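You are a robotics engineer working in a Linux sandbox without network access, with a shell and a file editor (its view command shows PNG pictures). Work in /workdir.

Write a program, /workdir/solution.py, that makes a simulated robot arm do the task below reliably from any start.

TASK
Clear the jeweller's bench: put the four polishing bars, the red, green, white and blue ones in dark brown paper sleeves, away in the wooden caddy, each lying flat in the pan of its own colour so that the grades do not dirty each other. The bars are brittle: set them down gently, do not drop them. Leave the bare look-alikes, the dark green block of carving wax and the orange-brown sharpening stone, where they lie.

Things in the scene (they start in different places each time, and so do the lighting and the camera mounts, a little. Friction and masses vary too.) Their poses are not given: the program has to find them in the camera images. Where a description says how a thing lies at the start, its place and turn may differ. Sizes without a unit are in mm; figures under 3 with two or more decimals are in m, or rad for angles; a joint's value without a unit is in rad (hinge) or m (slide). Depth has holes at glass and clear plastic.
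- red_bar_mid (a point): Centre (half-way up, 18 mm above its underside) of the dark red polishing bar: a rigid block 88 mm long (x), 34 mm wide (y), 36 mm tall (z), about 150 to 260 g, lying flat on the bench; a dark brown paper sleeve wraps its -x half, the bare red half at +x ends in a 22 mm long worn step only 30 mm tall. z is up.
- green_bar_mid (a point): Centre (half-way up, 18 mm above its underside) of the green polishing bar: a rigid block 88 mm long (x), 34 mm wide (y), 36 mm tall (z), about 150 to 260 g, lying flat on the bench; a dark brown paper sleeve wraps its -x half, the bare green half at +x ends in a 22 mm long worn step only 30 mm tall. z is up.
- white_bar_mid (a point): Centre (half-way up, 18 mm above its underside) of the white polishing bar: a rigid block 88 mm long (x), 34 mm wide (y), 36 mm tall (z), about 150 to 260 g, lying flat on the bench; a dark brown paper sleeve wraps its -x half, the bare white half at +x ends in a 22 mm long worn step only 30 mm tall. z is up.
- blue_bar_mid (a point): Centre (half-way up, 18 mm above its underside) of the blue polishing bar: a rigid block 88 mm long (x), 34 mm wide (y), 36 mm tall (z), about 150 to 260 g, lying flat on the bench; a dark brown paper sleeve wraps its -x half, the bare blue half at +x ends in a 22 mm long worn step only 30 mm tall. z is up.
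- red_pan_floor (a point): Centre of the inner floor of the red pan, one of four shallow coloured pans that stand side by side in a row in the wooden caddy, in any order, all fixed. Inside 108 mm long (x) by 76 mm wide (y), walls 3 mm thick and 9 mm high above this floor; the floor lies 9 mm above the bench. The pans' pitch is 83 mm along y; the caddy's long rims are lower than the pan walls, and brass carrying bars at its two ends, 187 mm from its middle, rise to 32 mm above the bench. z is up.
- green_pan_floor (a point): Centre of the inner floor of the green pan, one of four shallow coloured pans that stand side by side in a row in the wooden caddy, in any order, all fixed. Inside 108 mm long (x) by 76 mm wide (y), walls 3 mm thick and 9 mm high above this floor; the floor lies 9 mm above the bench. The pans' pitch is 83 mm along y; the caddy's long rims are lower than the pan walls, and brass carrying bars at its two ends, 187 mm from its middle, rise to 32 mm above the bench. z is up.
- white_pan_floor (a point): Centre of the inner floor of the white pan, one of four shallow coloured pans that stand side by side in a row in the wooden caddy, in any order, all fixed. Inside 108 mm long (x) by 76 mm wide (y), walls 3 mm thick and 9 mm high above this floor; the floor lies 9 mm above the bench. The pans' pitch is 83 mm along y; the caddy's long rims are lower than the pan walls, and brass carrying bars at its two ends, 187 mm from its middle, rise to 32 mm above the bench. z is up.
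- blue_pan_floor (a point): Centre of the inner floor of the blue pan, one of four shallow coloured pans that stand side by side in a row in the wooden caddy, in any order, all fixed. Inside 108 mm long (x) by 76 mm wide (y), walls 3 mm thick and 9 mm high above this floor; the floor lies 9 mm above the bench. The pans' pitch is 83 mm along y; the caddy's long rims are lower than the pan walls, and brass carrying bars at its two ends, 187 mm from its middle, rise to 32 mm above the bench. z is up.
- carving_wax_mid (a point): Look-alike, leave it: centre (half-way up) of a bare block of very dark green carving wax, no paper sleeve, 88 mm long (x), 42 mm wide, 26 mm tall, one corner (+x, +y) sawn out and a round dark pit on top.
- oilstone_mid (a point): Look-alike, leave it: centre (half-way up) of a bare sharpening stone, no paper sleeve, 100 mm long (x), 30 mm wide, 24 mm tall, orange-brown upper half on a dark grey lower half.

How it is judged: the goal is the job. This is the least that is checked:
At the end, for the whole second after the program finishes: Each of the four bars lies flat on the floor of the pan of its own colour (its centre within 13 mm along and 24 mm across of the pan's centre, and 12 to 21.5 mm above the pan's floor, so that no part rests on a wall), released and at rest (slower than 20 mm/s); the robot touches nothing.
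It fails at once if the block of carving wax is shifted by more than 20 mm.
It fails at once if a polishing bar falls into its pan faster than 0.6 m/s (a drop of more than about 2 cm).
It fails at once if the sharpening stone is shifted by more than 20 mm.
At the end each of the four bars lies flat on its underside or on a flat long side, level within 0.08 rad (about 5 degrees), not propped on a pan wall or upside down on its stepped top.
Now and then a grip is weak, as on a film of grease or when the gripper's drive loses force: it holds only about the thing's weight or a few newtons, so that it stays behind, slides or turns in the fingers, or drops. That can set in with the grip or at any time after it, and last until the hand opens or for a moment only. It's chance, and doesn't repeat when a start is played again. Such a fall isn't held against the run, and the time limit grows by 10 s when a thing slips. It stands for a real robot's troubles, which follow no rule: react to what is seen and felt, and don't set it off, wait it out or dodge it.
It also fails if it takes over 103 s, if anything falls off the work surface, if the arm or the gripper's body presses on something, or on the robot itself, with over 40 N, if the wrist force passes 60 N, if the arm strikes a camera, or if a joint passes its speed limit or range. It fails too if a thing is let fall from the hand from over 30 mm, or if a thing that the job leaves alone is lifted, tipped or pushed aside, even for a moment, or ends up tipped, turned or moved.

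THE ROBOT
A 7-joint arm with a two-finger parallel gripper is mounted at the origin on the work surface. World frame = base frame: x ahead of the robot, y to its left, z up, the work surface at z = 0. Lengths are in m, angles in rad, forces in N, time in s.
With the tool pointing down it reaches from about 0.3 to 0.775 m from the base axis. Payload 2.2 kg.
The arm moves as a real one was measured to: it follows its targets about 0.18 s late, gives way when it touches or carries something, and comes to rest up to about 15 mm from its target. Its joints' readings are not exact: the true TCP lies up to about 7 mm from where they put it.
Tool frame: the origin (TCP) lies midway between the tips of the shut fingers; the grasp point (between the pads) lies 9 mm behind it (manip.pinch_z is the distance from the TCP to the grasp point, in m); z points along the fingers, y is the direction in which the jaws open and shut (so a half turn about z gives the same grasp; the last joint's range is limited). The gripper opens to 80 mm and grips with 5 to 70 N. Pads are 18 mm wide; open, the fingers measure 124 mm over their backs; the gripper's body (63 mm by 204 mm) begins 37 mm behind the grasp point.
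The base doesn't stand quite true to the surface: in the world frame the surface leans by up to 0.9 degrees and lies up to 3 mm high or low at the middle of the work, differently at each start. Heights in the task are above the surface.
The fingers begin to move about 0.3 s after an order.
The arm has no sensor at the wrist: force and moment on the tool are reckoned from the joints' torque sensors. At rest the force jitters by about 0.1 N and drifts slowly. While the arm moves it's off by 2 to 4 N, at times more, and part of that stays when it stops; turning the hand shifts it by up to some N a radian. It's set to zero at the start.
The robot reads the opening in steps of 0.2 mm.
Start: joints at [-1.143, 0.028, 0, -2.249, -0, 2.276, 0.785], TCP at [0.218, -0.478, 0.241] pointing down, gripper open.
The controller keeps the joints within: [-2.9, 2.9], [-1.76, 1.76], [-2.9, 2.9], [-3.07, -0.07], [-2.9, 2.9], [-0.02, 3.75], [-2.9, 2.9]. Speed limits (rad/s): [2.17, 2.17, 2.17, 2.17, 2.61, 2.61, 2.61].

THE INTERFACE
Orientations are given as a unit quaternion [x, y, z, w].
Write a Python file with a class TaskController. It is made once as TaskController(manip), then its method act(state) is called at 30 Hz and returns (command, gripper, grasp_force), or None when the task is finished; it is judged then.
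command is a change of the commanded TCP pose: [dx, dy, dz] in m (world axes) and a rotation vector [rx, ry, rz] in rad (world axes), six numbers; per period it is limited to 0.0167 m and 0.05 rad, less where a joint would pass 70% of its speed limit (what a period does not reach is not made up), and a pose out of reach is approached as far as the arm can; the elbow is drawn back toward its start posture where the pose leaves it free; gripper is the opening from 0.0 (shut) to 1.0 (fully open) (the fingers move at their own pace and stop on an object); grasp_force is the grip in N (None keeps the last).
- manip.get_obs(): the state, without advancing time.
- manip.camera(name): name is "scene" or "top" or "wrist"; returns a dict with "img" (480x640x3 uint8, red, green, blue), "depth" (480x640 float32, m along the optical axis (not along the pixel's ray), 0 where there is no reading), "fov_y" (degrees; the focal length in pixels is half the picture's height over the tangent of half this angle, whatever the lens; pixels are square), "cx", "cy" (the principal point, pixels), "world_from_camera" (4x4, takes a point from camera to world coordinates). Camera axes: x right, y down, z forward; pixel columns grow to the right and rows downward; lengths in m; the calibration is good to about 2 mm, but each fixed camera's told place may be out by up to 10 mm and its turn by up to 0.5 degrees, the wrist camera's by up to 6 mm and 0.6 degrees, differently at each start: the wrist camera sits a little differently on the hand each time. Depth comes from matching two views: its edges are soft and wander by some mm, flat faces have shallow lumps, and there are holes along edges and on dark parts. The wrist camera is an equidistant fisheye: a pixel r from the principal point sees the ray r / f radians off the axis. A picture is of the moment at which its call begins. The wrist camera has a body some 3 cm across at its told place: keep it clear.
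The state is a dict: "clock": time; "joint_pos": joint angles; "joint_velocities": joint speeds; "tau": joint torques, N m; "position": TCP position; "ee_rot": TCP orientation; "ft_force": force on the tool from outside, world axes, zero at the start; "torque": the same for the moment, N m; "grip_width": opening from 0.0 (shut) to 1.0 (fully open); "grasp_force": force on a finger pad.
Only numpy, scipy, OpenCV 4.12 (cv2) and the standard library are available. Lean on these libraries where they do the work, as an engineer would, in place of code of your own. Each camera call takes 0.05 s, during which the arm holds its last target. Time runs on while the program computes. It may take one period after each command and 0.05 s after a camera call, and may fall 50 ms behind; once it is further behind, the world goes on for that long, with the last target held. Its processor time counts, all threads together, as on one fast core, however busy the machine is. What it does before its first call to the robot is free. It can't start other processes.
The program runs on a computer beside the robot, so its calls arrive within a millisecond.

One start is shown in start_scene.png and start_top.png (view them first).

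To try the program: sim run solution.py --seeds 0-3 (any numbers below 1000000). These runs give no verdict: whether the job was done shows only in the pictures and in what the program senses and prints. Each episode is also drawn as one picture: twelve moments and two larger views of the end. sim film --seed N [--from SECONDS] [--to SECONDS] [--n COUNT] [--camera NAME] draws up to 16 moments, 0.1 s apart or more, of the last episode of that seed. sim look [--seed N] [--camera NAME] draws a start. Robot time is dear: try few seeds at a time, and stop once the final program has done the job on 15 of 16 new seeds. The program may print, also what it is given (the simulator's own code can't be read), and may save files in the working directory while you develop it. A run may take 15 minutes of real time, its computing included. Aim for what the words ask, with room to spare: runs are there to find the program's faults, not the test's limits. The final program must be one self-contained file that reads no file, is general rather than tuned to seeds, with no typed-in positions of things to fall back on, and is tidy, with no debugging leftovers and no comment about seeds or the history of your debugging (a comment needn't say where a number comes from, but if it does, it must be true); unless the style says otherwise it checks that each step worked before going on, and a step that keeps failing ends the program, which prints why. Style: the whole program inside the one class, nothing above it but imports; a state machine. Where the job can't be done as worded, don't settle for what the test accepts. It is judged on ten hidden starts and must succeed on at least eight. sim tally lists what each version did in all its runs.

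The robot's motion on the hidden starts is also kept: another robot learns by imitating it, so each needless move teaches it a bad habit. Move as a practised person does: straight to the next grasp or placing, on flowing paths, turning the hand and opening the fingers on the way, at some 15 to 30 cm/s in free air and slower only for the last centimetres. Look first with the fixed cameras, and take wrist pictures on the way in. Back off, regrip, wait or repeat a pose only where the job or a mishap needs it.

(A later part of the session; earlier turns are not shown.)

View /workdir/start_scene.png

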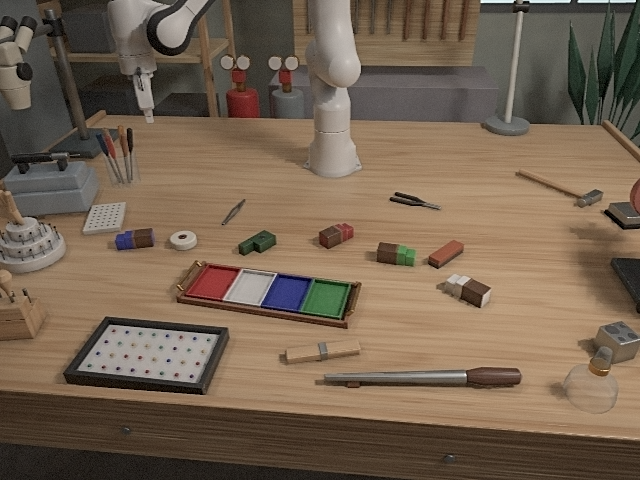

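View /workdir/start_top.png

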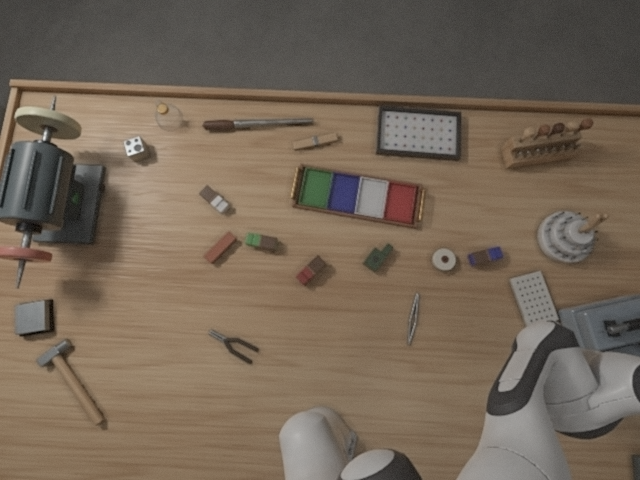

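```bash
cd /workdir; cat > solution.py <<'E'
from collections import Counter, deque
from functools import cache
from types import SimpleNamespace as Record

import cv2
import numpy as np
from scipy.optimize import least_squares, linear_sum_assignment
from scipy.spatial.transform import Rotation


class TaskController:
    """Puts each of the four polishing bars into the pan of its own colour.

    The top camera finds the bars and the caddy; wrist pictures taken on the way in refine them.
    Every state is a method that runs once a period and returns the next state, or None to stay:

        survey -> reach -> grip -> carry -> set_down -> release -> leave -> reach ... -> finish

    A weak grip leads through regrip back to grip; a bar that is missed, lost or badly placed
    leads through search back to reach. A pose is [x, y, z, roll, pitch, yaw], with the angles zero
    when the hand points straight down with its camera on the +x side. Units: m, rad, s, N.
    """

    COLOURS = ("red", "green", "white", "blue")
    BAR_LENGTH, BAR_WIDTH, BAR_HEIGHT = 0.088, 0.034, 0.036
    STEP_LENGTH, STEP_DEPTH = 0.022, 0.006
    BALANCE_POINT = -0.0014  # from a bar's middle toward its step
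    PAN_LENGTH, PAN_WIDTH, PAN_PITCH = 0.108, 0.076, 0.083
    PAN_FLOOR, PAN_RIM = 0.009, 0.018  # above the bench

    FULL_OPENING, OPENING, EMPTY_WIDTH = 0.080, 0.056, 0.028
    PAD_FRONT, PAD_LEDGE = 0.0087, -0.0184  # the pads' camera-side face and upper edge, tool frame
    GRIP_FORCE = 40.0
    GRIP_DEPTH = 0.023  # fingertips below the bar's top

    PERIOD, REACH = 1 / 30, 0.775
    TRAVEL_SPEED, RISE_SPEED, SINK_SPEED, ENTER_SPEED, TOUCH_SPEED = 0.27, 0.23, 0.17, 0.11, 0.03
    TURN_SPEED = 1.1
    CLEAR_HEIGHT, VIEW_HEIGHT, SEARCH_HEIGHT = 0.092, 0.125, 0.160  # fingertips above the bench
    SMOOTHING = np.convolve(np.ones(9), np.ones(4)) / 36

    # The arm: link offsets a, d and twist in quarter turns; then a model fitted to how it trails
    # its commands, made of a mix of delays, stiffnesses and joint friction.
    LINKS = ((0, 0.333, 0), (0, 0, -1), (0, 0.316, 1), (0.0825, 0, 1),
             (-0.0825, 0.384, -1), (0, 0, 1), (0.088, 0, 1))
    LAG_TIMES = np.array([0.10, 0.14, 0.18, 0.22, 0.26])
    LAG_WEIGHTS = np.array([0.15, 0.22, 0.26, 0.22, 0.15])
    JOINT_STIFFNESS = np.diag([40.0, 30, 50, 25, 35, 25, 10])
    HAND_STIFFNESS = np.diag([165.0, 165, 165, 5, 5, 5])
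    DRY_FRICTION = np.array([0.18, 0.55, 0.18, 0.78, 0.60, 0.30, 0.32])
    VISCOUS_FRICTION = np.array([0.6, 3.2, 3.0, 3.5, 2.6, 1.35, 0.6])

    MAX_MISHAPS = 5  # with one bar
    STATE_TIMEOUT = 12.0

    def __init__(self, manip):
        cv2.setNumThreads(1)
        self.manip = manip
        self.rng = np.random.default_rng(0)
        self.state, self.since = self.survey, 0.0

        self.rays = {}
        self.mount_error = np.zeros(3)  # of the wrist camera, tool frame
        self.bench = np.zeros(3)  # z = a x + b y + c, as the wrist camera last saw it
        self.shift = np.zeros(2)  # from the top camera's x, y to the arm's
        self.last_picture = -np.inf

        self.bars, self.pans = {}, {}  # by colour, in the top camera's x, y
        self.placed, self.mishaps = set(), Counter()
        self.colour = self.released = None  # the bar in work, and the one last let go
        self.held = self.pan_yaw = None  # the bar's pose in the hand, and the hand's yaw at its pan
        self.sightings, self.lift_checked = 0, False

        self.read(manip.get_obs())
        self.home = self.pose.copy()
        self.opening = self.FULL_OPENING
        self.command, self.point, self.goal = self.pose.copy(), self.pose.copy(), self.pose.copy()
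        self.legs = [self.leg_above(0.0, self.RISE_SPEED)]
        self.trail = deque([self.point] * len(self.SMOOTHING), len(self.SMOOTHING))
        self.history = deque([np.r_[self.now - 1, self.pose]], 32)
        self.stand_off, self.lead, self.sliding = np.zeros(6), np.zeros(6), np.zeros(7)
        self.still_since = self.now
        self.forces = deque(maxlen=4)
        self.force = self.free_force = self.held_up = 0.0

    def act(self, state):
        self.read(state)
        self.track()
        following = self.state()
        if following is None and self.now - self.since > self.STATE_TIMEOUT:
            following = self.give_up(f"the step '{self.state.__name__}' does not come to an end")
        if following is not None:
            self.state, self.since = following, self.now
        if self.state == self.ended:
            return None
        return self.advance(), self.opening / self.FULL_OPENING, self.GRIP_FORCE

    # ------------------------------------------------------------------ states

    def survey(self):
        """Find the bars and the pans, and calibrate the wrist camera on the fingers."""
        view = self.look("top")
        self.pans = self.pans if len(self.pans) == 4 else self.find_pans(view)
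        self.bars = self.by_colour(self.find_bars(view))
        if len(self.pans) == len(self.bars) == 4:
            self.calibrate_wrist()
            return self.go_on()
        if self.now - self.since > 2.0:
            return self.give_up(f"found only the bars {list(self.bars)} and the pans {list(self.pans)}")
        return None

    def reach(self):
        """Come down around the bar, correcting the grasp from wrist pictures."""
        offset = self.pose[:3] - self.goal[:3]
        if self.picture_due(offset):
            view = self.look("wrist")
            bar = self.measure_bar(view, self.bars[self.colour].xy + self.shift)
            if bar is not None and bar.upside_down:
                return self.give_up(f"the {self.colour} bar lies upside down")
            if bar is not None:
                self.aim_at_bar(bar, view)
            elif not self.sightings and self.at_rest():
                return self.mishap("is not where it was seen")
        if offset[2] > 0.035:
            self.free_force = self.force
        elif self.force - self.free_force > 8.0:
            return self.mishap("cannot be reached: the fingers met something")
        _, across, below = self.to_tool(self.goal[:3])
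        if self.sightings and below < 0.017 and abs(across) < 0.005:
            self.opening = 0.0  # the fingers start late, when the hand has arrived
            return self.grip
        return None

    def grip(self):
        """Wait until the fingers press firmly on something as wide as a bar."""
        if self.width < self.EMPTY_WIDTH:
            return self.mishap("was missed")
        if self.width < self.BAR_HEIGHT + 0.003 and self.obs["grasp_force"] > 0.5 * self.GRIP_FORCE:
            self.head_for_pan()
            return self.carry
        if self.now - self.since < 1.1:
            return None
        if self.width > self.BAR_HEIGHT + 0.003:
            return self.mishap("is jammed askew in the fingers")
        self.opening = self.BAR_HEIGHT + 0.008
        return self.mishap("is held too weakly", self.regrip)

    def regrip(self):
        """Let go, and shut the fingers again."""
        if self.width < self.BAR_HEIGHT + 0.004:
            return None
        self.opening = 0.0
        return self.grip

    def carry(self):
        """Take the bar over its pan, watching how it sits in the hand and where the pan is."""
        if self.width < self.EMPTY_WIDTH:
            return self.mishap("slipped out")
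        offset = self.pose[:3] - self.goal[:3]
        if self.picture_due(offset):
            self.aim_at_pan(self.look("wrist"))
        elif not self.lift_checked and self.height() > 0.07:
            self.held = self.measure_held(self.look("wrist")) or self.held
            self.goal, self.lift_checked = self.placing_pose(), True
        self.free_force = self.force
        if self.sightings and np.hypot(*offset[:2]) < 0.02 and offset[2] < 0.030 and len(self.legs) < 3:
            return self.set_down
        return None

    def set_down(self):
        """Lower the bar until it stands on the pan's floor."""
        if self.width < self.EMPTY_WIDTH:
            return self.mishap("slipped out")
        touched = self.force - self.free_force > 5.0 or self.held_up > 0.004
        if not (touched or self.pose[2] - self.goal[2] < 0.002):
            return None
        self.stop_at(self.pose[2] - 0.003)
        stop = self.goal
        self.goal = self.placing_pose()
        if self.pose[2] - self.goal[2] > 0.004:
            self.aim_at_pan(self.look("wrist"))
            if self.pose[2] - self.goal[2] > 0.004 or abs(self.pose[4] - self.goal[4]) > 0.1:
                self.head_for_pan(height=self.height() + 0.025)
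                return self.mishap("touched down too early", self.carry)
        self.goal, self.opening = stop, self.OPENING
        return self.release

    def release(self):
        """Set off as soon as the pads are off the bar."""
        if self.width < self.BAR_HEIGHT + 0.001:
            return None
        self.released = self.colour
        self.bars[self.colour] = Record(xy=self.pans[self.colour].xy, yaw=self.pan_yaw,
                                        top=self.PAN_FLOOR + self.BAR_HEIGHT)
        self.placed.add(self.colour)
        self.go_on()
        return self.leave

    def leave(self):
        """On the way up, check that the bar lies flat inside its pan."""
        if self.height() < 0.072:
            return None
        if self.lies_in_pan(self.look("wrist"), self.released):
            return self.reach if len(self.placed) < 4 else self.finish
        self.placed.remove(self.released)
        self.colour = self.released
        return self.mishap("does not lie well in its pan")

    def search(self):
        """Look for the bar from above where it was lost, or failing that with the arm out of the way."""
        if not self.at_rest(0.4):
            return None
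        others = [bar for colour, bar in self.bars.items() if colour != self.colour]
        index = self.COLOURS.index(self.colour)
        for camera in ("wrist", "top", "scene"):
            view = self.look(camera)
            shift = self.shift if camera == "wrist" else np.zeros(2)
            found = [bar for bar in self.find_bars(view, others, shift) if bar.scores[index] > 0.04]
            if not found:
                continue
            self.bars[self.colour] = max(found, key=lambda bar: bar.scores[index])
            if camera == "wrist" and self.lies_in_pan(view, self.colour):
                self.placed.add(self.colour)
                return self.go_on()
            return self.go_on(first=self.colour)
        if np.array_equal(self.goal, self.home):
            return self.give_up(f"no camera shows the {self.colour} bar lying within reach")
        self.move_to(self.home)
        return None

    def finish(self):
        """Let the hand come to rest above the caddy."""
        if not self.at_rest(0.4):
            return None
        print("All four bars lie in their pans.")
        return self.ended

    def ended(self):
        """The last state, in which act() returns None."""

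    def go_on(self, first=None):
        """Set off for the next bar, or rise clear if none is left."""
        if len(self.placed) == 4:
            self.move_to(self.lifted(self.point, self.CLEAR_HEIGHT))
            return self.finish
        self.head_for_bar(*self.plan(first))
        return self.reach

    def mishap(self, what, remedy=None):
        """Count what went wrong and go on to its remedy, which is a search unless one is named."""
        print(f"{self.now:.1f} s: the {self.colour} bar {what}.")
        self.mishaps[self.colour] += 1
        if self.mishaps[self.colour] > self.MAX_MISHAPS:
            return self.give_up(f"the {self.colour} bar keeps failing")
        if remedy is not None:
            return remedy
        self.opening = max(self.opening, self.BAR_HEIGHT + 0.012)
        self.stop_at(self.pose[2])
        self.move_to(self.lifted(np.r_[self.pose[:3], 0, 0, self.point[5]], self.SEARCH_HEIGHT))
        return self.search

    def give_up(self, why):
        print(f"Stopping: {why}.")
        return self.ended

    # ---------------------------------------------------------------- planning

    def plan(self, first):
        """Colour, grasping yaw and placing yaw of the next bar in the quickest tour."""
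        def stops(thing):
            yaws = thing.yaw + np.pi * np.arange(-3, 4)
            last_joint = np.pi / 4 - yaws + np.arctan2(thing.xy[1], thing.xy[0])
            return [(*thing.xy, yaw) for yaw in yaws[np.abs(last_joint) < 2.55]]

        def trip(a, b):
            turning = abs(a[2] - b[2]) / self.TURN_SPEED
            return max(np.hypot(a[0] - b[0], a[1] - b[1]) / self.TRAVEL_SPEED, turning) + 0.4 * turning

        @cache
        def tour(start, left, choices):
            return min(((trip(start, bar) + trip(bar, pan) + tour(pan, rest, rest)[0], colour, bar[2], pan[2])
                        for colour in choices for rest in [left - {colour}] for bar, pan in ways[colour]),
                       default=(0.0,))

        left = frozenset(self.COLOURS) - self.placed
        ways = {c: [(bar, pan) for bar in stops(self.bars[c]) for pan in stops(self.pans[c])] for c in left}
        return tour((*(self.point[:2] - self.shift), self.point[5]), left, (first,) if first else left)[1:]

    def head_for_bar(self, colour, yaw, pan_yaw):
        """Lay out the path to a bar, over a point from which the wrist camera sees it well."""
        self.colour, self.pan_yaw, self.sightings = colour, pan_yaw, 0
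        bar = self.bars[colour]
        xy = bar.xy + self.shift
        self.goal = np.r_[xy, self.bench_z(xy) + bar.top - self.GRIP_DEPTH, 0, 0, yaw]
        self.opening = self.OPENING
        self.legs = [self.leg_up(self.CLEAR_HEIGHT)]
        back = self.point - self.goal
        distance = np.hypot(*back[:2])
        if distance > 0.10:
            lookout = back * min(0.06 / distance, 0.4)
            lookout[2] = self.VIEW_HEIGHT - (self.BAR_HEIGHT - self.GRIP_DEPTH)
            self.legs.append(self.leg(lookout, self.TRAVEL_SPEED))
        self.legs += [self.leg_above(0.075, self.RISE_SPEED),
                      self.leg_above(0.045, self.SINK_SPEED),
                      self.leg_above(0.0, self.ENTER_SPEED, blind=False)]

    def aim_at_bar(self, bar, view):
        """Move the goal to the grasp of a bar measured by the wrist camera."""
        if bar.axis[:2] @ [np.cos(self.goal[5]), np.sin(self.goal[5])] < 0:
            bar.axis, bar.step = -bar.axis, -bar.step
        yaw = self.unwrap(np.arctan2(bar.axis[1], bar.axis[0]), self.goal[5])
        pitch = -np.arcsin(bar.axis[2])
        angles = np.array([0, pitch if abs(pitch) > 0.06 else 0, yaw])
        along, depth, self.opening = self.choose_grasp(bar, view)
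        self.held = Record(centre=np.array([-along, 0, bar.height / 2 - depth]), pitch=0.0,
                           step=bar.step, height=bar.height)
        self.goal = np.r_[bar.centre - self.rotation(angles).apply(self.held.centre), angles]
        if not self.mishaps[self.colour]:
            self.shift = bar.centre[:2] - self.bars[self.colour].xy
        self.sightings += 1

    def choose_grasp(self, bar, view):
        """Place along the bar, depth and opening that keep the fingers off its neighbours."""
        across = np.cross([0, 0, 1], bar.axis)
        across /= np.linalg.norm(across)
        roll = abs(bar.up @ across)
        half = (self.BAR_WIDTH * np.sqrt(1 - roll ** 2) + self.BAR_HEIGHT * roll) / 2
        points = view.points[view.level & ~view.hand] - bar.centre
        u, v, w = (points @ np.c_[bar.axis, across, np.cross(bar.axis, across)]).T
        beside = (np.abs(u) < 0.05) & (np.abs(v) > half + 0.003) & (np.abs(v) < 0.08)
        u, v, w = u[beside], np.abs(v[beside]), w[beside]
        options = []
        for off_balance in (0.0, 0.008, -0.008, 0.016, -0.016, 0.024, -0.024):
            along = self.BALANCE_POINT * bar.step + off_balance
            for depth in (self.GRIP_DEPTH, 0.016, 0.009):
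                above_tips = w - (bar.height / 2 - depth)
                finger = np.interp(above_tips, [0.018, 0.035], [0.014, 0.022])
                gaps = np.sort((v - finger - half)[(np.abs(u - along) < 0.014) & (above_tips > -0.002)])
                room = gaps[3] if len(gaps) > 3 else np.inf
                play = np.clip(0.6 * room, 0.004, (self.OPENING - self.BAR_WIDTH) / 2)
                score = min(room, 0.013) - 0.15 * abs(off_balance) - 0.3 * (self.GRIP_DEPTH - depth)
                options.append((score, along, depth, 2 * (half + play)))
        return max(options)[1:]

    def head_for_pan(self, height=CLEAR_HEIGHT):
        """Lay out the path that lifts the bar to this height and lowers it into its pan."""
        self.sightings, self.lift_checked = 0, False
        self.goal = self.placing_pose()
        above = height - (self.PAN_FLOOR + self.BAR_HEIGHT - self.GRIP_DEPTH)
        self.legs = [self.leg_up(max(height, self.height() + 0.025)),
                     self.leg_above(above, self.TRAVEL_SPEED),
                     self.leg_above(0.035, self.SINK_SPEED),
                     self.leg_above(0.010, self.ENTER_SPEED, blind=False),
                     self.leg_above(-0.006, self.TOUCH_SPEED, blind=False)]

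    def aim_at_pan(self, view):
        """Move the goal according to where the pan is and how the bar sits in the hand."""
        xy, held = self.measure_pan(view, self.colour), self.measure_held(view)
        if xy is not None:
            self.shift = xy - self.pans[self.colour].xy
        if held is not None:
            self.held, self.lift_checked = held, True
        if xy is not None and held is not None:
            self.sightings += 1
        self.goal = self.placing_pose()

    def placing_pose(self):
        """The pose at which the held bar lies level in the middle of its pan's floor."""
        angles = np.array([0, -self.held.pitch if abs(self.held.pitch) > 0.04 else 0, self.pan_yaw])
        xy = self.pans[self.colour].xy + self.shift
        centre = np.r_[xy, self.bench_z(xy) + self.PAN_FLOOR + self.held.height / 2]
        return np.r_[centre - self.rotation(angles).apply(self.held.centre), angles]

    # ------------------------------------------------------------------ motion

    def read(self, obs):
        self.obs, self.now = obs, obs["clock"]
        self.width = obs["grip_width"] * self.FULL_OPENING
        self.hand = Rotation.from_quat(obs["ee_rot"])
        self.pose = np.r_[obs["position"], (self.hand * Rotation.from_rotvec([np.pi, 0, 0])).as_euler("xyz")]

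    def track(self):
        """Estimate the upward force, and how far the arm stands off from where it should be by now."""
        self.forces.append(self.obs["ft_force"][2])
        self.force = np.mean(self.forces)
        self.pose[5] = self.unwrap(self.pose[5], self.command[5])
        self.history.append(np.r_[self.now, self.command - self.lead])
        times, *columns = np.array(self.history).T
        expected = [np.interp(self.now - self.LAG_TIMES, times, column) @ self.LAG_WEIGHTS for column in columns]
        surprise = self.pose - expected - self.stand_off
        self.held_up = surprise[2]
        gain = np.array([0.10, 0.10, 0.08, 0.03, 0.03, 0.06])
        if self.state in (self.grip, self.regrip, self.release):
            gain[:] = 0
        elif self.state == self.set_down:
            gain[2] = 0
        limit = np.array([0.02, 0.02, 0.02, 0.04, 0.04, 0.15])
        self.stand_off = np.clip(self.stand_off + gain * surprise, -limit, limit)

    def advance(self):
        """Move a point along the legs, round off its path, and return the command that follows it."""
        before, time_left = self.point, self.PERIOD
        while time_left > 0 and (self.legs[0].blind or self.sightings):
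            leg = self.legs[0]
            way = (leg.pose if leg.fixed else self.goal + leg.pose) - self.point
            duration = max(np.linalg.norm(way[:3]) / leg.speed, np.linalg.norm(way[3:]) / self.TURN_SPEED, 1e-9)
            self.point = self.point + way * min(1.0, time_left / duration)
            time_left -= duration
            if len(self.legs) == 1:
                break
            if time_left >= 0:
                self.legs.pop(0)
        if np.abs(self.point - before).max() > 1e-6:
            self.still_since = self.now

        previous = self.SMOOTHING @ np.array(self.trail)
        self.trail.append(self.point)
        wanted = self.SMOOTHING @ np.array(self.trail)
        self.history.append(np.r_[self.manip.get_obs()["clock"] + 1e-6, self.command - self.lead])
        self.lead += 0.6 * (self.friction_lead(wanted - previous) - self.lead)
        step = wanted + self.lead - self.stand_off - self.command
        step /= max(1.0, np.linalg.norm(step[:3]) / 0.016, np.linalg.norm(step[3:]) / 0.048)
        turn = self.rotation((self.command + step)[3:]) * self.rotation(self.command[3:]).inv()
        self.command = self.command + step
        return np.r_[step[:3], turn.as_rotvec()]

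    def friction_lead(self, step):
        """How far the command must run ahead of the path to overcome the joints' friction."""
        frame, axes, origins = np.eye(4), [], []
        for (a, d, twist), angle in zip(self.LINKS, self.obs["joint_pos"]):
            c, s, flat = np.cos(angle), np.sin(angle), 1 - abs(twist)
            frame = frame @ [[c, -s, 0, a], [s * flat, c * flat, -twist, -twist * d],
                             [s * twist, c * twist, flat, flat * d], [0, 0, 0, 1]]
            axes.append(frame[:3, 2])
            origins.append(frame[:3, 3])
        turns = Rotation.from_euler("z", -self.pose[5]).apply(axes)
        jacobian = np.c_[np.cross(axes, self.pose[:3] - origins), turns].T
        joint_step = np.linalg.pinv(jacobian) @ step
        self.sliding += (np.sign(joint_step) - self.sliding) * np.minimum(np.abs(joint_step) / 0.002, 0.5)
        torque = self.DRY_FRICTION * self.sliding + self.VISCOUS_FRICTION * joint_step / self.PERIOD
        stiffness = self.JOINT_STIFFNESS + jacobian.T @ self.HAND_STIFFNESS @ jacobian
        return jacobian @ np.linalg.solve(stiffness, torque) - 0.8 * step

    @staticmethod
    def leg(pose, speed, fixed=False, blind=True):
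        """A straight stretch to a fixed pose, or to an offset from the goal that moves with it.

        A leg that is not blind is begun only once the wrist camera has seen the goal.
        """
        return Record(pose=np.array(pose, float), speed=speed, fixed=fixed, blind=blind)

    def leg_above(self, height, speed, blind=True):
        return self.leg([0, 0, height, 0, 0, 0], speed, blind=blind)

    def leg_up(self, height):
        return self.leg(self.lifted(self.point, height), self.RISE_SPEED, fixed=True)

    def lifted(self, pose, height):
        return np.r_[pose[:2], max(pose[2], self.bench_z(pose) + height), pose[3:]]

    def move_to(self, pose):
        """Rise clear, and go straight to a pose."""
        self.goal, self.still_since = pose, self.now
        self.legs = [self.leg_up(self.CLEAR_HEIGHT), self.leg_above(0.0, self.RISE_SPEED)]

    def stop_at(self, z):
        """End the path where it has got to, and let no part of it that is under way go below z."""
        self.trail.extend([np.r_[p[:2], max(z, p[2]), p[3:]] for p in self.trail])
        self.point = self.trail[-1] if self.point[2] < z or self.state != self.set_down else np.r_[self.point[:2], z, self.point[3:]]
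        self.goal, self.legs = self.point, [self.leg_above(0.0, self.TOUCH_SPEED)]

    def at_rest(self, settling=0.6):
        """Whether the arm has had time to reach the end of its path so far."""
        return self.now - self.still_since > settling

    def height(self):
        return self.pose[2] - self.bench_z(self.pose)

    def bench_z(self, xy):
        return self.bench @ [xy[0], xy[1], 1.0]

    def to_tool(self, points):
        return (points - self.pose[:3]) @ self.hand.as_matrix()

    @staticmethod
    def rotation(angles):
        return Rotation.from_euler("xyz", angles + [np.pi, 0, 0])

    @staticmethod
    def unwrap(angle, near):
        return angle + 2 * np.pi * np.round((near - angle) / (2 * np.pi))

    @staticmethod
    def axes(yaw):
        """The directions along and across a thing with this yaw, as columns."""
        return np.array([[np.cos(yaw), -np.sin(yaw)], [np.sin(yaw), np.cos(yaw)]])

    # -------------------------------------------------------------- perception

    def picture_due(self, offset):
        """Two wrist pictures are wanted of each goal: one when coming near, one from right above."""
        near = np.hypot(*offset[:2]) < (0.015 if self.sightings else 0.085)
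        low_enough = 0.040 * bool(self.sightings) < offset[2] < 0.150
        return near and low_enough and self.sightings < 2 and self.now - self.last_picture > 0.22

    def cloud(self, name, stride):
        """Take a picture: world points, colours and validity of every stride-th pixel."""
        shot = self.manip.camera(name)
        depth = cv2.medianBlur(shot["depth"], 3)
        if name not in self.rays:
            rows, columns = np.indices(depth.shape, dtype=np.float32)
            focal = float(depth.shape[0] / 2 / np.tan(np.radians(shot["fov_y"]) / 2))
            x, y = (columns - float(shot["cx"])) / focal, (rows - float(shot["cy"])) / focal
            angle = np.hypot(x, y) + 1e-9
            scale = np.tan(angle) / angle if name == "wrist" else 1.0
            self.rays[name] = np.dstack([x * scale, y * scale, np.ones_like(x)])
        pick = np.s_[::stride, ::stride]
        pose = shot["world_from_camera"]
        origin = pose[:3, 3] - (self.hand.apply(self.mount_error) if name == "wrist" else 0)
        points = cv2.transform(self.rays[name][pick] * depth[pick][..., None], np.c_[pose[:3, :3], origin])
        return points, shot["img"][pick], depth[pick] > 0

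    def calibrate_wrist(self):
        """Find how far the wrist camera is off its told place, from three faces of each open pad."""
        def densest(values):
            counts, edges = np.histogram(values, np.arange(-0.07, 0.07, 0.0005))
            peak = edges[np.argmax(np.convolve(counts, [1, 2, 1], "same"))]
            return np.median(values[np.abs(values - peak) < 0.0015])

        points, _, valid = self.cloud("wrist", 1)
        points = self.to_tool(points[valid & (points[..., 2] > self.pose[2] - 0.01)])
        pads = []
        for side in (1, -1):
            pad = points[np.all(np.abs(points - [0, side * 0.045, -0.012]) < [0.020, 0.018, 0.018], axis=1)]
            front = densest(pad[:, 0])
            pad = pad[np.abs(pad[:, 0] - front + 0.009) < 0.006]
            ledge = densest(pad[:, 2])
            pads.append([front, densest(pad[pad[:, 2] > ledge + 0.003, 1]), ledge])
        error = np.mean(pads, axis=0) - [self.PAD_FRONT, 0, self.PAD_LEDGE]
        if np.linalg.norm(error) < 0.012:
            self.mount_error = error
        else:
            print("The pads were not seen clearly: using the wrist camera's told place.")

    def look(self, name):
        """A picture as points around the work, with their heights above the bench.

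        'level' marks the points of smooth upward faces, which only the wrist camera can tell.
        """
        wrist = name == "wrist"
        points, colours, valid = self.cloud(name, 3 if wrist else 1)
        x, y, z = np.moveaxis(points, -1, 0)
        valid &= (x > 0.20) & (x < 0.85) & (np.abs(y) < 0.62)
        level = valid
        if wrist:
            normal = np.cross(cv2.Sobel(points, -1, 0, 1), cv2.Sobel(points, -1, 1, 0))
            level = valid & (normal[..., 2] > 0.65 * np.linalg.norm(normal, axis=-1))
            level &= np.abs(z - cv2.blur(z, (3, 3))) < 0.0015
        points, colours, level = points[valid], colours[valid], level[valid]
        tool = self.to_tool(points)
        hand = (np.abs(tool[:, 0]) < 0.04) & (np.abs(tool[:, 1]) < 0.11) & (tool[:, 2] < 0.003)

        sample = points[level][::11]
        terms = np.c_[sample[:, :2], np.ones(len(sample))]
        on_bench = sample[:, 2] < np.percentile(sample[:, 2], 15) + 0.004
        for _ in range(5):
            plane = np.linalg.lstsq(terms[on_bench], sample[on_bench, 2], rcond=None)[0]
            on_bench = np.abs(terms @ plane - sample[:, 2]) < 0.003
        if wrist:
            self.bench, self.last_picture = plane, self.now
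        return Record(points=points, colours=colours, tool=tool, hand=hand, level=level,
                      height=points[:, 2] - points[:, :2] @ plane[:2] - plane[2],
                      brightness=colours[level][::11][on_bench].mean())

    @staticmethod
    def clusters(xy, cell, thinnest=1):
        """Indices of the groups of touching points, without parts thinner than so many cells."""
        if len(xy) == 0:
            return []
        index = tuple(((xy - xy.min(axis=0)) / cell).astype(int).T + 1)
        grid = np.zeros((index[0].max() + 2, index[1].max() + 2), np.uint8)
        grid[index] = 1
        grid = cv2.morphologyEx(grid, cv2.MORPH_OPEN, np.ones((thinnest, thinnest)))
        count, labels = cv2.connectedComponents(grid)
        labels = labels[index]
        return [np.flatnonzero(labels == k) for k in range(1, count)]

    @staticmethod
    def rectangle(xy):
        """Centre, yaw of the long side, length and width of the smallest rectangle around the points."""
        centre, (a, b), degrees = cv2.minAreaRect(xy.astype(np.float32))
        return np.array(centre), np.radians(degrees + (90 if b > a else 0)), max(a, b), min(a, b)

    @staticmethod
    def colour_scores(pixels, brightness):
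        """How strongly a good part of these pixels shows each of the four colours."""
        r, g, b = pixels.T.astype(float)
        total = r + g + b + 1
        scores = [(r - g - np.abs(g - b)) / total, (g - np.maximum(r, b)) / total,
                  0.3 * (pixels.min(axis=1) / brightness - 0.75), (b - np.maximum(r, g)) / total]
        return np.percentile(scores, 78, axis=1)

    def by_colour(self, things):
        """Give each colour to the thing that shows it best, one colour to a thing."""
        if not things:
            return {}
        pairs = zip(*linear_sum_assignment([thing.scores for thing in things], maximize=True))
        return {self.COLOURS[c]: things[t] for t, c in pairs if things[t].scores[c] > 0.03}

    def find_bars(self, view, known=(), shift=0.0):
        """Blocks the size of a bar, other than the known ones; the look-alikes are too low."""
        raised = view.level & ~view.hand & (view.height > 0.023) & (view.height < 0.11)
        xy, height, colours = view.points[raised, :2] - shift, view.height[raised], view.colours[raised]
        for bar in known:
            other = np.all(np.abs((xy - bar.xy) @ self.axes(bar.yaw)) < [0.049, 0.022], axis=1)
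            height[other & (np.abs(height - bar.top + 0.003) < 0.006)] = 0
        tall = np.flatnonzero(height > 0.0305)
        bars = []
        for group in self.clusters(xy[tall], 0.005, thinnest=3):
            centre, yaw, length, width = self.rectangle(xy[tall[group]])
            if not (0.045 < length < 0.110 and 0.020 < width < 0.055):
                continue
            body = np.all(np.abs((xy - centre) @ self.axes(yaw)) < [0.062, 0.022], axis=1) & (height > 0)
            centre, yaw, length, _ = self.rectangle(xy[body])
            if length > 0.068 and np.linalg.norm(centre) < self.REACH:
                bars.append(Record(xy=centre, yaw=yaw, top=np.median(height[tall[group]]),
                                   scores=self.colour_scores(colours[body], view.brightness)))
        return bars

    def find_pans(self, view):
        """The four pans by colour, in the caddy: a low tray some four pitches long."""
        low = (view.height > 0.0045) & (view.height < 0.024)
        xy, colours = view.points[low, :2], view.colours[low]
        for group in self.clusters(xy, 0.007, thinnest=7):
            centre, row, length, width = self.rectangle(xy[group])
            if not (0.32 < length < 0.43 and 0.10 < width < 0.17):
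                continue
            pans = []
            for place in (-1.5, -0.5, 0.5, 1.5):
                middle = centre + place * self.PAN_PITCH * self.axes(row)[:, 0]
                floor = colours[np.linalg.norm(xy - middle, axis=1) < 0.028]
                pans.append(Record(xy=middle, yaw=row - np.pi / 2,
                                   scores=self.colour_scores(floor, view.brightness)))
            pans = self.by_colour(pans)
            if len(pans) == 4:
                return pans
        return {}

    def upper_face(self, view, guess):
        """The points near a guessed place, and those of them on the main flat face there, or None."""
        away = np.linalg.norm(view.points[:, :2] - guess, axis=1)
        near = view.level & ~view.hand & (view.height > 0.021) & (away < 0.085)
        points = view.points[near].astype(float)
        core = (away[near] < 0.028) & (view.height[near] > 0.028)
        if core.sum() < 30:
            return points, None
        a, b, c = points[self.rng.choice(np.flatnonzero(core), (3, 60))]
        normals = np.cross(b - a, c - a)
        normals /= np.linalg.norm(normals, axis=1, keepdims=True) + 1e-12
        support = (np.abs(points[core] @ normals.T - np.sum(a * normals, axis=1)) < 0.001).sum(axis=0)
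        best = np.argmax(support * (np.abs(normals[:, 2]) > 0.65))
        origin, normal = a[best], normals[best]
        for _ in range(3):
            in_plane = np.flatnonzero(np.abs((points - origin) @ normal) < 0.002)
            groups = self.clusters(points[in_plane, :2], 0.003)
            face = points[in_plane[max(groups, key=lambda group: core[in_plane[group]].sum())]]
            if len(face) < 30:
                return points, None
            origin = face.mean(axis=0)
            normal = np.linalg.svd(face - origin, full_matrices=False)[2][2]
        return points, face

    def measure_bar(self, view, guess):
        """The pose of the bar near a guessed place, from a wrist picture, or None.

        'step' is the end, 1 or -1 along the axis, at which the worn step faces up, otherwise 0.
        """
        points, face = self.upper_face(view, guess)
        if face is None:
            return None
        origin = face.mean(axis=0)
        frame = np.linalg.svd(face - origin, full_matrices=False)[2]
        middle, turn, length, width = self.rectangle((face - origin) @ frame[:2].T)
        if not 0.026 < width < 0.040:
            return None
        origin = origin + middle @ frame[:2]
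        axis, up = self.axes(turn)[:, 0] @ frame[:2], frame[2] * np.sign(frame[2, 2])
        u, v, w = ((points - origin) @ np.c_[axis, np.cross(up, axis), up]).T
        lower = (np.abs(v) < 0.012) & (np.abs(w + self.STEP_DEPTH) < 0.002)
        steps = [np.sum(lower & (np.abs(u - end * (length / 2 + 0.011)) < 0.008)) for end in (-1, 1)]
        step, height, upside_down = 0, self.BAR_HEIGHT, False
        if 0.056 < length < 0.072 and max(steps) > 15:
            step = 1 if steps[1] > steps[0] else -1
        elif 0.077 < length < 0.094:
            # On a long side the step shows as a notch; the underside is a full rectangle.
            on_face = (np.abs(w) < 0.002) & (np.abs(v) < width / 2 + 0.001)
            ends = [v[on_face & (np.abs(u - end * 0.033) < 0.005)] for end in (-1, 1)]
            if min(map(len, ends)) < 15:
                return None
            upside_down = abs(np.ptp(ends[0]) - np.ptp(ends[1])) < self.STEP_DEPTH / 2
            height = self.BAR_HEIGHT if upside_down else self.BAR_WIDTH
        else:
            return None
        centre = origin + step * self.STEP_LENGTH / 2 * axis - height / 2 * up
        return Record(centre=centre, axis=axis, up=up, step=step, height=height, upside_down=upside_down)

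    def measure_pan(self, view, colour):
        """A pan's centre from a wrist picture, or None: its outline is matched to the walls, 1 mm a cell."""
        inside = np.round(np.array([self.PAN_LENGTH, self.PAN_WIDTH]) * 1000).astype(int)
        outline = np.ones(inside + 6, np.float32)
        outline[3:-3, 3:-3] = -1
        outline[8:-8, 8:-8] = 0
        guess, axes, margin = self.pans[colour].xy + self.shift, self.axes(self.pans[colour].yaw), 25
        grid = np.zeros(inside + 6 + 2 * margin, np.float32)
        cells = np.floor((view.points[:, :2] - guess) @ axes * 1000 + np.array(grid.shape) / 2).astype(int)
        on_grid = np.all((cells >= 0) & (cells < grid.shape), axis=1)
        grid[tuple(cells[on_grid & (np.abs(view.height - self.PAN_FLOOR) < 0.002)].T)] = -1
        grid[tuple(cells[on_grid & (np.abs(view.height - self.PAN_RIM) < 0.003)].T)] = 1
        grid = cv2.blur(grid, (3, 3)) / (cv2.blur(np.abs(grid), (3, 3)) + 1e-3)
        _, score, _, (column, row) = cv2.minMaxLoc(cv2.matchTemplate(grid, outline, cv2.TM_CCORR))
        if score < 0.22 * np.abs(outline).sum():
            return None
        return guess + axes @ [row - margin, column - margin] / 1000

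    def measure_held(self, view):
        """How the bar sits between the pads, from its side outline in a wrist picture, or None."""
        x, y, z = view.tool.T
        seen = (np.abs(y) < 0.010) & (np.hypot(x, z) < 0.075) & (z > -0.042) & (z < 0.030)
        outline = np.c_[x, z][seen & (view.height > 0.022)][::3]
        if len(outline) < 40:
            return None
        step, half_length, half_height = self.held.step, self.BAR_LENGTH / 2, self.held.height / 2

        def box(u, w, half_u, half_w):
            du, dw = np.abs(u) - half_u, np.abs(w) - half_w
            return np.hypot(np.maximum(du, 0), np.maximum(dw, 0)) + np.minimum(np.maximum(du, dw), 0)

        def distances(fit):
            u, w = ((outline - fit[:2]) @ self.axes(fit[2])).T
            whole = box(u, w, half_length, half_height)
            worn = box(u - step * half_length, w + half_height, self.STEP_LENGTH, self.STEP_DEPTH)
            return np.maximum(whole, -worn) if step else whole

        for pitch in (self.held.pitch, 0.5, -0.5):
            start = [self.held.centre[0], self.held.centre[2], pitch]
            fit = least_squares(distances, start, loss="soft_l1", f_scale=0.001, x_scale=[1, 1, 30], max_nfev=20)
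            if np.mean(np.abs(fit.fun) < 0.002) > 0.8:
                return Record(centre=np.array([fit.x[0], 0, fit.x[1]]), pitch=fit.x[2],
                              step=step, height=self.held.height)
        return None

    def lies_in_pan(self, view, colour):
        """Whether a wrist picture shows this bar flat on the floor of its pan, and not upside down."""
        bar, pan = self.measure_bar(view, self.bars[colour].xy + self.shift), self.pans[colour]
        if bar is None or bar.upside_down:
            return False
        along, across = np.abs((bar.centre[:2] - self.shift - pan.xy) @ self.axes(pan.yaw))
        tilt = np.linalg.norm(bar.up[:2] + self.bench[:2])
        gap = bar.centre[2] - bar.height / 2 - self.bench_z(bar.centre) - self.PAN_FLOOR
        return along < 0.016 and across < 0.027 and tilt < 0.06 and abs(gap) < 0.003
E
python3 - <<'E'
s=open('/workdir/solution.py').read()
old=s[s.index("        touched = self.force - self.free_force"):s.index("    def release(self):")]
new='''        touched = self.force - self.free_force > 5.0 or self.held_up > 0.004
        if not touched and self.pose[2] - self.goal[2] > 0.002:
            return None
        self.keep_above(self.pose[2] - 0.003)
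        if self.pose[2] - self.goal[2] > 0.004:
            self.aim_at_pan(self.look("wrist"))
            if self.pose[2] - self.goal[2] > 0.004 or abs(self.pose[4] - self.goal[4]) > 0.1:
                self.head_for_pan(height=self.height() + 0.025)
                return self.mishap("touched down too early", self.carry)
        self.goal = np.r_[self.point[:2], self.pose[2] - 0.003, self.point[3:]]
        self.legs = [self.leg_above(0.0, self.TOUCH_SPEED)]
        self.opening = self.OPENING
        return self.release

'''
s=s.replace(old,new)
old=s[s.index("    def stop_at(self, z):"):s.index("    def at_rest(")]
s=s.replace(old,'''    def keep_above(self, z):
        """Let no part of the path that is already under way go below z."""
        self.trail.extend([np.r_[p[:2], max(z, p[2]), p[3:]] for p in self.trail])
        self.point = self.trail[-1]

''').replace("self.stop_at(self.pose[2])","self.keep_above(self.pose[2])")
open('/workdir/solution.py','w').write(s)
s=open('/workdir/devtail.py').read()
s=s.replace("'choose_grasp')","'choose_grasp','lies_in_pan')").replace("getattr(s,'rest_force',0)))","s.free_force)+' up=%.1f'%(1000*s.held_up))")
open('/workdir/devtail.py','w').write(s)
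s=open('/workdir/replay.py').read().replace("c.obs=obs; c.sense(); ","")
open('/workdir/replay.py','w').write(s)
E
python3 t2.py | grep -E "reach|survey|ended"; ./run.sh 4-7; python3 txt.py 4 5
```

```text
0 reach blue 0.094 [-2.589  2.753 -1.615]
1 reach green 0.077 [-1.707 -3.588 -0.87 ]
2 reach green 0.063 [-3.869  1.004  0.511]
3 reach white 0.073 [ 0.937  0.884 -2.09 ]
4 reach green 0.08 [1.401 0.512 4.956]
5 reach white 0.083 [4.375 1.967 3.061]
6 reach green 0.074 [ 0.545  2.345 -3.956]
7 reach green 0.076 [ 0.765 -1.396 -1.389]
8 reach white 0.075 [-0.864 -1.954 -1.15 ]
9 reach red 0.067 [ 0.496  2.641 -1.586]
10 reach blue 0.118 [-3.315 -3.279  3.127]
11 reach red 0.114 [-4.444  1.829  1.958]
seed 4: ran (27.85 s, 0.05 s of it while the program computed)
  peaks (forces smoothed over 0.04 s; joint_speed as a share of its limit): {'wrist_N': 3.97, 'joint_speed': 0.5}
  printed:
    All four bars lie in their pans.
seed 5: ran (26.75 s)
  peaks (forces smoothed over 0.04 s; joint_speed as a share of its limit): {'wrist_N': 4.39, 'joint_speed': 0.45}
  printed:
    All four bars lie in their pans.
seed 6: ran (27.5 s, 0.05 s of it while the program computed)
  peaks (forces smoothed over 0.04 s; joint_speed as a share of its limit): {'wrist_N': 4.58, 'joint_speed': 0.51}
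  printed:
    All four bars lie in their pans.
seed 7: ran (27.58 s)
  peaks (forces smoothed over 0.04 s; joint_speed as a share of its limit): {'wrist_N': 3.95, 'joint_speed': 0.46}
  printed:
    All four bars lie in their pans.
seed 4 drawn, picture: /workdir/pics/film_21_4.png
seed 5 drawn, picture: /workdir/pics/film_21_5.png
seed 6 drawn, picture: /workdir/pics/film_21_6.png
seed 7 drawn, picture: /workdir/pics/film_21_7.png
4 run

== seed 4
0.00 survey->reach green err [-243.6 -241.5 231.5 0.0 -1.7 -1907.3] w=80.0 F=0.0 df=0.0 up=-0.0
   1.85 measure_bar centre=[469.3 -244.4 24.6] axis=[-687.8 -725.8 9.4] up=[1.5 11.5 999.9] step=1 height=0.036 upside_down=False (8 ms)
   1.85 choose_grasp [1.4 23.0 56.2] (4 ms)
   2.30 measure_bar centre=[470.9 -243.5 25.3] axis=[-688.3 -725.4 9.7] up=[-0.7 14.0 999.9] step=1 height=0.036 upside_down=False (12 ms)
   2.30 choose_grasp [1.4 23.0 56.4] (4 ms)
2.85 reach->grip green err [-1.3 -0.2 14.0 2.9 -4.8 -17.2] w=56.3 F=0.0 df=-0.3 up=-0.2
3.45 grip->carry green err [0.1 0.3 -0.5 0.2 5.6 -8.4] w=33.5 F=39.9 df=1.0 up=-0.5
   4.12 measure_held centre=[-0.5 0.0 -5.8] pitch=0.008 step=-1 height=0.036 (12 ms)
   4.77 measure_pan [685.3 -157.7] (22 ms)
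   4.77 measure_held centre=[-0.5 0.0 -5.7] pitch=0.008 step=-1 height=0.036 (8 ms)
   5.12 measure_pan [685.2 -158.7] (12 ms)
   5.12 measure_held centre=[-0.5 0.0 -5.7] pitch=0.010 step=-1 height=0.036 (10 ms)
5.40 carry->set_down green err [-2.8 5.4 29.7 -5.8 3.4 14.9] w=33.5 F=39.9 df=0.0 up=-2.3
5.80 set_down->release green err [-2.4 0.6 1.6 -10.6 5.7 9.2] w=33.5 F=39.9 df=-1.2 up=-2.3
6.20 release->leave red err [0.6 -0.0 2.9 -11.2 0.2 9.2] w=39.8 F=0.0 df=0.3 up=2.9
   6.80 measure_bar centre=[685.4 -159.6 33.4] axis=[-990.3 138.5 -9.8] up=[-7.0 20.6 999.8] step=1 height=0.036 upside_down=False (8 ms)
   6.80 lies_in_pan True (8 ms)
6.80 leave->reach red err [138.9 -94.4 62.8 -10.7 -5.6 -539.0] w=56.0 F=0.0 df=0.2 up=1.5
   7.25 measure_bar None (4 ms)
   7.50 measure_bar centre=[545.2 -64.2 24.1] axis=[933.2 359.3 -0.4] up=[-4.6 12.9 999.9] step=-1 height=0.036 upside_down=False (8 ms)
   7.50 choose_grasp [1.4 23.0 56.5] (4 ms)
   7.75 measure_bar centre=[545.8 -62.9 24.4] axis=[928.1 372.4 1.2] up=[-5.8 11.1 999.9] step=-1 height=0.036 upside_down=False (8 ms)
   7.75 choose_grasp [1.4 23.0 56.4] (8 ms)
8.27 reach->grip red err [-0.5 -0.8 16.2 5.5 0.6 -1.3] w=56.5 F=0.0 df=0.2 up=-0.0
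8.87 grip->carry red err [0.9 0.5 -0.7 5.0 1.7 2.0] w=33.7 F=39.8 df=-0.4 up=-0.7
   9.53 measure_held centre=[-2.5 0.0 -6.0] pitch=0.007 step=-1 height=0.036 (16 ms)
   9.88 measure_pan [696.8 -74.5] (12 ms)
   9.88 measure_held centre=[-2.5 0.0 -5.9] pitch=0.005 step=-1 height=0.036 (12 ms)
   10.23 measure_pan [695.7 -75.3] (16 ms)
   10.23 measure_held centre=[-2.5 0.0 -5.8] pitch=0.004 step=-1 height=0.036 (8 ms)
10.52 carry->set_down red err [-3.9 3.0 29.6 -2.2 0.9 8.0] w=33.7 F=39.8 df=0.0 up=-2.8
10.95 set_down->release red err [-2.6 2.2 1.6 -3.9 2.8 7.7] w=33.7 F=39.8 df=-0.8 up=-1.5
11.32 release->leave blue err [0.1 0.4 2.2 -3.9 -1.8 5.7] w=37.1 F=0.0 df=0.7 up=2.2
   11.92 measure_bar centre=[696.2 -75.9 33.1] axis=[989.5 -144.4 9.8] up=[-7.1 18.8 999.8] step=-1 height=0.036 upside_down=False (8 ms)
   11.92 lies_in_pan True (8 ms)
11.92 leave->reach blue err [171.9 -502.5 68.8 -1.2 -4.9 -886.4] w=56.0 F=0.0 df=-0.4 up=1.7
   13.73 measure_bar centre=[530.9 433.3 23.0] axis=[-704.7 -709.5 5.9] up=[-0.4 8.8 1000.0] step=-1 height=0.036 upside_down=False (8 ms)
   13.73 choose_grasp [-1.4 23.0 56.2] (4 ms)
   14.15 measure_bar centre=[530.5 435.0 23.7] axis=[-710.4 -703.8 6.3] up=[-1.7 10.7 999.9] step=-1 height=0.036 upside_down=False (8 ms)
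   14.15 choose_grasp [-1.4 23.0 56.3] (8 ms)
14.67 reach->grip blue err [1.7 -3.8 15.9 -5.9 2.5 3.8] w=56.3 F=0.0 df=0.6 up=-0.5
15.27 grip->carry blue err [1.6 -1.5 -0.9 -17.4 2.9 6.0] w=33.5 F=40.0 df=-1.0 up=-0.9
   15.90 measure_held centre=[0.1 0.0 -6.2] pitch=0.009 step=1 height=0.036 (6 ms)
   17.18 measure_pan [719.7 90.2] (8 ms)
   17.18 measure_held centre=[0.1 0.0 -6.2] pitch=0.010 step=1 height=0.036 (4 ms)
   17.53 measure_pan [717.5 89.5] (8 ms)
   17.53 measure_held centre=[0.1 0.0 -6.2] pitch=0.009 step=1 height=0.036 (7 ms)
17.85 carry->set_down blue err [0.8 0.4 27.2 -4.4 1.4 10.2] w=33.5 F=40.0 df=0.0 up=-2.7
18.18 set_down->release blue err [-2.7 2.4 1.7 2.3 6.3 10.4] w=33.5 F=40.0 df=-0.5 up=-3.8
18.58 release->leave white err [1.3 2.2 2.2 14.1 2.3 5.5] w=39.8 F=0.0 df=0.1 up=2.2
   19.22 measure_bar centre=[720.7 90.4 32.6] axis=[-990.9 134.3 2.3] up=[4.3 14.5 999.9] step=-1 height=0.036 upside_down=False (4 ms)
   19.22 lies_in_pan True (4 ms)
19.22 leave->reach white err [376.7 -168.3 70.0 3.6 -10.5 -228.6] w=56.0 F=0.0 df=-0.2 up=2.1
   20.53 measure_bar None (4 ms)
   20.78 measure_bar centre=[342.8 262.6 24.7] axis=[-993.2 -115.7 10.5] up=[10.7 -1.3 999.9] step=-1 height=0.036 upside_down=False (2 ms)
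   20.78 choose_grasp [-1.4 23.0 56.1] (4 ms)
   21.03 measure_bar centre=[342.3 263.3 24.9] axis=[-994.8 -100.9 11.5] up=[11.7 -1.0 999.9] step=-1 height=0.036 upside_down=False (4 ms)
   21.03 choose_grasp [-1.4 23.0 56.1] (0 ms)
21.55 reach->grip white err [1.7 -0.6 15.8 2.7 4.5 6.1] w=56.0 F=0.0 df=0.5 up=0.6
22.15 grip->carry white err [0.5 0.2 -0.5 -0.0 6.0 3.3] w=33.5 F=40.0 df=0.2 up=-0.5
   22.78 measure_held centre=[-1.5 0.0 -5.5] pitch=0.009 step=1 height=0.036 (8 ms)
   24.27 measure_pan [708.9 8.3] (8 ms)
   24.27 measure_held centre=[-1.5 0.0 -5.4] pitch=0.008 step=1 height=0.036 (4 ms)
   24.62 measure_pan [706.8 7.6] (11 ms)
   24.62 measure_held centre=[-1.5 0.0 -5.4] pitch=0.008 step=1 height=0.036 (11 ms)
24.93 carry->set_down white err [-2.1 -1.5 27.2 -5.9 -1.7 -1.4] w=33.5 F=40.0 df=0.0 up=-2.1
25.33 set_down->release white err [-2.7 1.5 1.4 -0.1 2.0 0.5] w=33.5 F=40.0 df=-0.3 up=-1.7
25.73 release->leave white err [0.9 0.9 2.5 7.5 -2.3 -3.1] w=39.8 F=0.0 df=0.8 up=2.5
   26.33 measure_bar centre=[709.4 6.8 32.7] axis=[-987.7 156.4 9.0] up=[11.0 12.2 999.9] step=-1 height=0.036 upside_down=False (4 ms)
   26.33 lies_in_pan True (4 ms)
26.33 leave->finish white err [4.9 1.9 -19.9 11.6 -3.5 0.2] w=56.0 F=0.0 df=-0.2 up=1.4
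26.45 finish->ended white err [5.3 2.0 0.0 11.7 -6.8 2.3] w=56.0 F=0.0 df=1.0 up=5.8
== seed 5
0.00 survey->reach white err [-189.5 -141.4 229.2 0.0 -1.6 -892.3] w=80.0 F=0.0 df=0.0 up=0.0
   1.13 measure_bar centre=[409.7 -347.4 15.3] axis=[984.6 -174.3 9.2] up=[-8.4 5.7 999.9] step=-1 height=0.036 upside_down=False (6 ms)
   1.13 choose_grasp [1.4 23.0 56.1] (2 ms)
   1.58 measure_bar centre=[411.0 -345.0 16.0] axis=[981.3 -192.0 13.2] up=[-12.0 7.6 999.9] step=-1 height=0.036 upside_down=False (8 ms)
   1.58 choose_grasp [1.4 23.0 56.2] (4 ms)
2.13 reach->grip white err [-1.1 -1.6 16.8 5.9 -0.5 -1.4] w=56.3 F=0.0 df=-1.0 up=-0.1
2.73 grip->carry white err [-0.1 -0.4 0.3 -1.4 4.1 7.0] w=33.5 F=40.0 df=0.6 up=0.3
   3.40 measure_held centre=[-1.3 0.0 -5.0] pitch=-0.011 step=-1 height=0.036 (16 ms)
   4.52 measure_pan [666.3 -85.7] (20 ms)
   4.52 measure_held centre=[-1.3 0.0 -4.9] pitch=-0.011 step=-1 height=0.036 (8 ms)
   4.87 measure_pan [665.3 -85.6] (12 ms)
   4.87 measure_held centre=[-1.3 0.0 -4.9] pitch=-0.010 step=-1 height=0.036 (8 ms)
5.15 carry->set_down white err [-1.2 1.6 28.1 6.0 0.6 3.0] w=33.5 F=40.0 df=0.0 up=-2.3
5.52 set_down->release white err [-2.3 -2.5 1.5 -1.9 3.0 0.2] w=33.5 F=40.0 df=-3.1 up=-3.0
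5.92 release->leave red err [0.7 -2.0 2.7 -11.9 -1.6 5.8] w=39.8 F=0.0 df=0.9 up=2.7
   6.52 measure_bar centre=[665.5 -88.6 29.0] axis=[997.8 -62.1 21.4] up=[-21.1 4.7 999.8] step=-1 height=0.036 upside_down=False (4 ms)
   6.52 lies_in_pan True (4 ms)
6.52 leave->reach red err [189.2 17.7 63.1 -10.2 -7.7 34.2] w=56.0 F=0.0 df=0.3 up=1.7
   7.07 measure_bar centre=[482.3 -108.6 18.5] axis=[998.2 -59.6 -1.8] up=[2.3 7.9 1000.0] step=1 height=0.036 upside_down=False (4 ms)
   7.07 choose_grasp [-1.4 23.0 56.3] (4 ms)
   7.42 measure_bar centre=[481.8 -107.5 18.9] axis=[995.8 -91.1 -1.1] up=[1.1 0.3 1000.0] step=1 height=0.036 upside_down=False (7 ms)
   7.42 choose_grasp [-1.4 23.0 56.0] (8 ms)
8.00 reach->grip red err [-0.2 -2.0 15.9 1.1 2.4 18.1] w=56.0 F=0.0 df=-0.4 up=-0.8
8.60 grip->carry red err [0.5 -0.6 -1.0 1.0 4.0 9.5] w=33.5 F=40.0 df=-0.6 up=-1.0
   9.27 measure_held centre=[-1.2 0.0 -6.1] pitch=-0.004 step=1 height=0.036 (12 ms)
   10.32 measure_pan [683.4 165.0] (13 ms)
   10.32 measure_held centre=[-1.2 0.0 -6.0] pitch=-0.003 step=1 height=0.036 (8 ms)
   10.63 measure_pan [683.4 164.0] (16 ms)
   10.63 measure_held centre=[-1.2 0.0 -5.9] pitch=-0.005 step=1 height=0.036 (10 ms)
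10.95 carry->set_down red err [-3.4 2.0 29.0 5.1 0.6 1.8] w=33.5 F=40.0 df=0.0 up=-1.9
11.35 set_down->release red err [-1.7 -2.4 1.2 -0.6 1.4 -3.0] w=33.5 F=40.0 df=-1.8 up=-2.2
11.75 release->leave blue err [0.9 -0.7 2.8 -4.4 -5.0 0.7] w=39.8 F=0.0 df=0.7 up=2.8
   12.35 measure_bar centre=[686.1 162.1 32.4] axis=[-995.6 93.3 -5.4] up=[-5.3 0.9 1000.0] step=-1 height=0.036 upside_down=False (8 ms)
   12.35 lies_in_pan True (8 ms)
12.35 leave->reach blue err [127.8 -246.8 63.7 -5.3 -8.0 586.5] w=56.0 F=0.0 df=-0.4 up=1.8
   13.20 measure_bar centre=[558.1 409.2 25.3] axis=[-831.8 554.8 -14.7] up=[-17.9 -0.3 999.8] step=1 height=0.036 upside_down=False (4 ms)
   13.20 choose_grasp [1.4 23.0 56.4] (4 ms)
   13.62 measure_bar centre=[558.6 413.1 26.5] axis=[-788.8 614.4 -14.5] up=[-23.7 -6.8 999.7] step=1 height=0.036 upside_down=False (8 ms)
   13.62 choose_grasp [1.4 23.0 56.7] (4 ms)
14.17 reach->grip blue err [0.9 -4.0 14.0 -4.8 -3.2 30.4] w=56.7 F=0.0 df=-2.0 up=-0.6
14.77 grip->carry blue err [2.8 -2.1 -0.1 -2.2 -2.0 -7.5] w=33.7 F=39.6 df=-2.8 up=-0.1
   15.43 measure_held centre=[-6.8 0.0 -5.5] pitch=-0.003 step=-1 height=0.036 (4 ms)
   16.55 measure_pan [678.4 80.9] (8 ms)
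   16.55 measure_held centre=[-6.9 0.0 -5.4] pitch=-0.003 step=-1 height=0.036 (4 ms)
   16.87 measure_pan [677.4 81.0] (8 ms)
   16.87 measure_held centre=[-6.8 0.0 -5.3] pitch=-0.005 step=-1 height=0.036 (4 ms)
17.22 carry->set_down blue err [-0.6 -0.7 28.0 -3.0 5.0 -3.7] w=33.5 F=40.0 df=0.0 up=-1.6
17.58 set_down->release blue err [-1.1 1.2 1.5 -0.7 6.6 -1.9] w=33.5 F=40.0 df=-2.2 up=-2.7
17.98 release->leave green err [0.7 1.4 2.3 0.0 3.1 -2.0] w=39.8 F=0.0 df=-0.3 up=2.3
   18.58 measure_bar centre=[678.7 81.1 31.2] axis=[998.1 -58.5 18.0] up=[-17.9 3.0 999.8] step=-1 height=0.036 upside_down=False (4 ms)
   18.58 lies_in_pan True (4 ms)
18.58 leave->reach green err [196.8 13.6 64.4 -0.2 -3.2 -1495.7] w=56.0 F=0.0 df=0.8 up=1.5
   19.50 measure_bar None (0 ms)
   19.75 measure_bar centre=[493.9 64.4 20.6] axis=[59.7 998.2 9.2] up=[-10.3 -8.6 999.9] step=-1 height=0.036 upside_down=False (4 ms)
   19.75 choose_grasp [1.4 23.0 56.4] (0 ms)
   20.07 measure_bar centre=[493.0 65.5 21.0] axis=[-58.5 -998.2 -12.9] up=[-17.3 -11.9 999.8] step=1 height=0.036 upside_down=False (4 ms)
   20.07 choose_grasp [1.4 23.0 56.6] (0 ms)
20.75 reach->grip green err [-0.6 -0.8 13.5 6.2 -2.7 -18.8] w=56.5 F=0.0 df=0.6 up=-0.8
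21.35 grip->carry green err [0.3 0.8 -1.3 5.5 3.4 -10.9] w=33.7 F=39.6 df=1.5 up=-1.3
   21.98 measure_held centre=[-1.2 0.0 -6.5] pitch=-0.012 step=-1 height=0.036 (4 ms)
   22.93 measure_pan [672.7 -2.4] (8 ms)
   22.93 measure_held centre=[-1.2 0.0 -6.5] pitch=-0.011 step=-1 height=0.036 (4 ms)
   23.52 measure_pan [671.7 -2.4] (12 ms)
   23.52 measure_held centre=[-1.2 0.0 -6.5] pitch=-0.010 step=-1 height=0.036 (4 ms)
23.93 carry->set_down green err [-2.0 -0.4 26.5 -12.4 2.6 20.6] w=33.7 F=39.6 df=0.0 up=-0.6
24.27 set_down->release green err [-2.0 0.3 1.9 -8.1 4.7 20.2] w=33.7 F=39.6 df=0.1 up=-2.6
24.63 release->leave green err [0.3 0.3 2.0 2.8 1.2 13.9] w=37.1 F=0.0 df=-0.2 up=1.9
   25.27 measure_bar centre=[672.3 -3.9 30.2] axis=[-999.6 15.9 -22.0] up=[-21.9 6.6 999.7] step=1 height=0.036 upside_down=False (4 ms)
   25.27 lies_in_pan True (4 ms)
25.27 leave->finish green err [5.3 1.2 -13.4 -1.6 -3.2 -12.8] w=56.0 F=0.0 df=0.2 up=2.8
25.35 finish->ended green err [5.3 1.4 -0.1 -1.5 -6.0 -13.7] w=56.0 F=0.0 df=1.1 up=6.0
```

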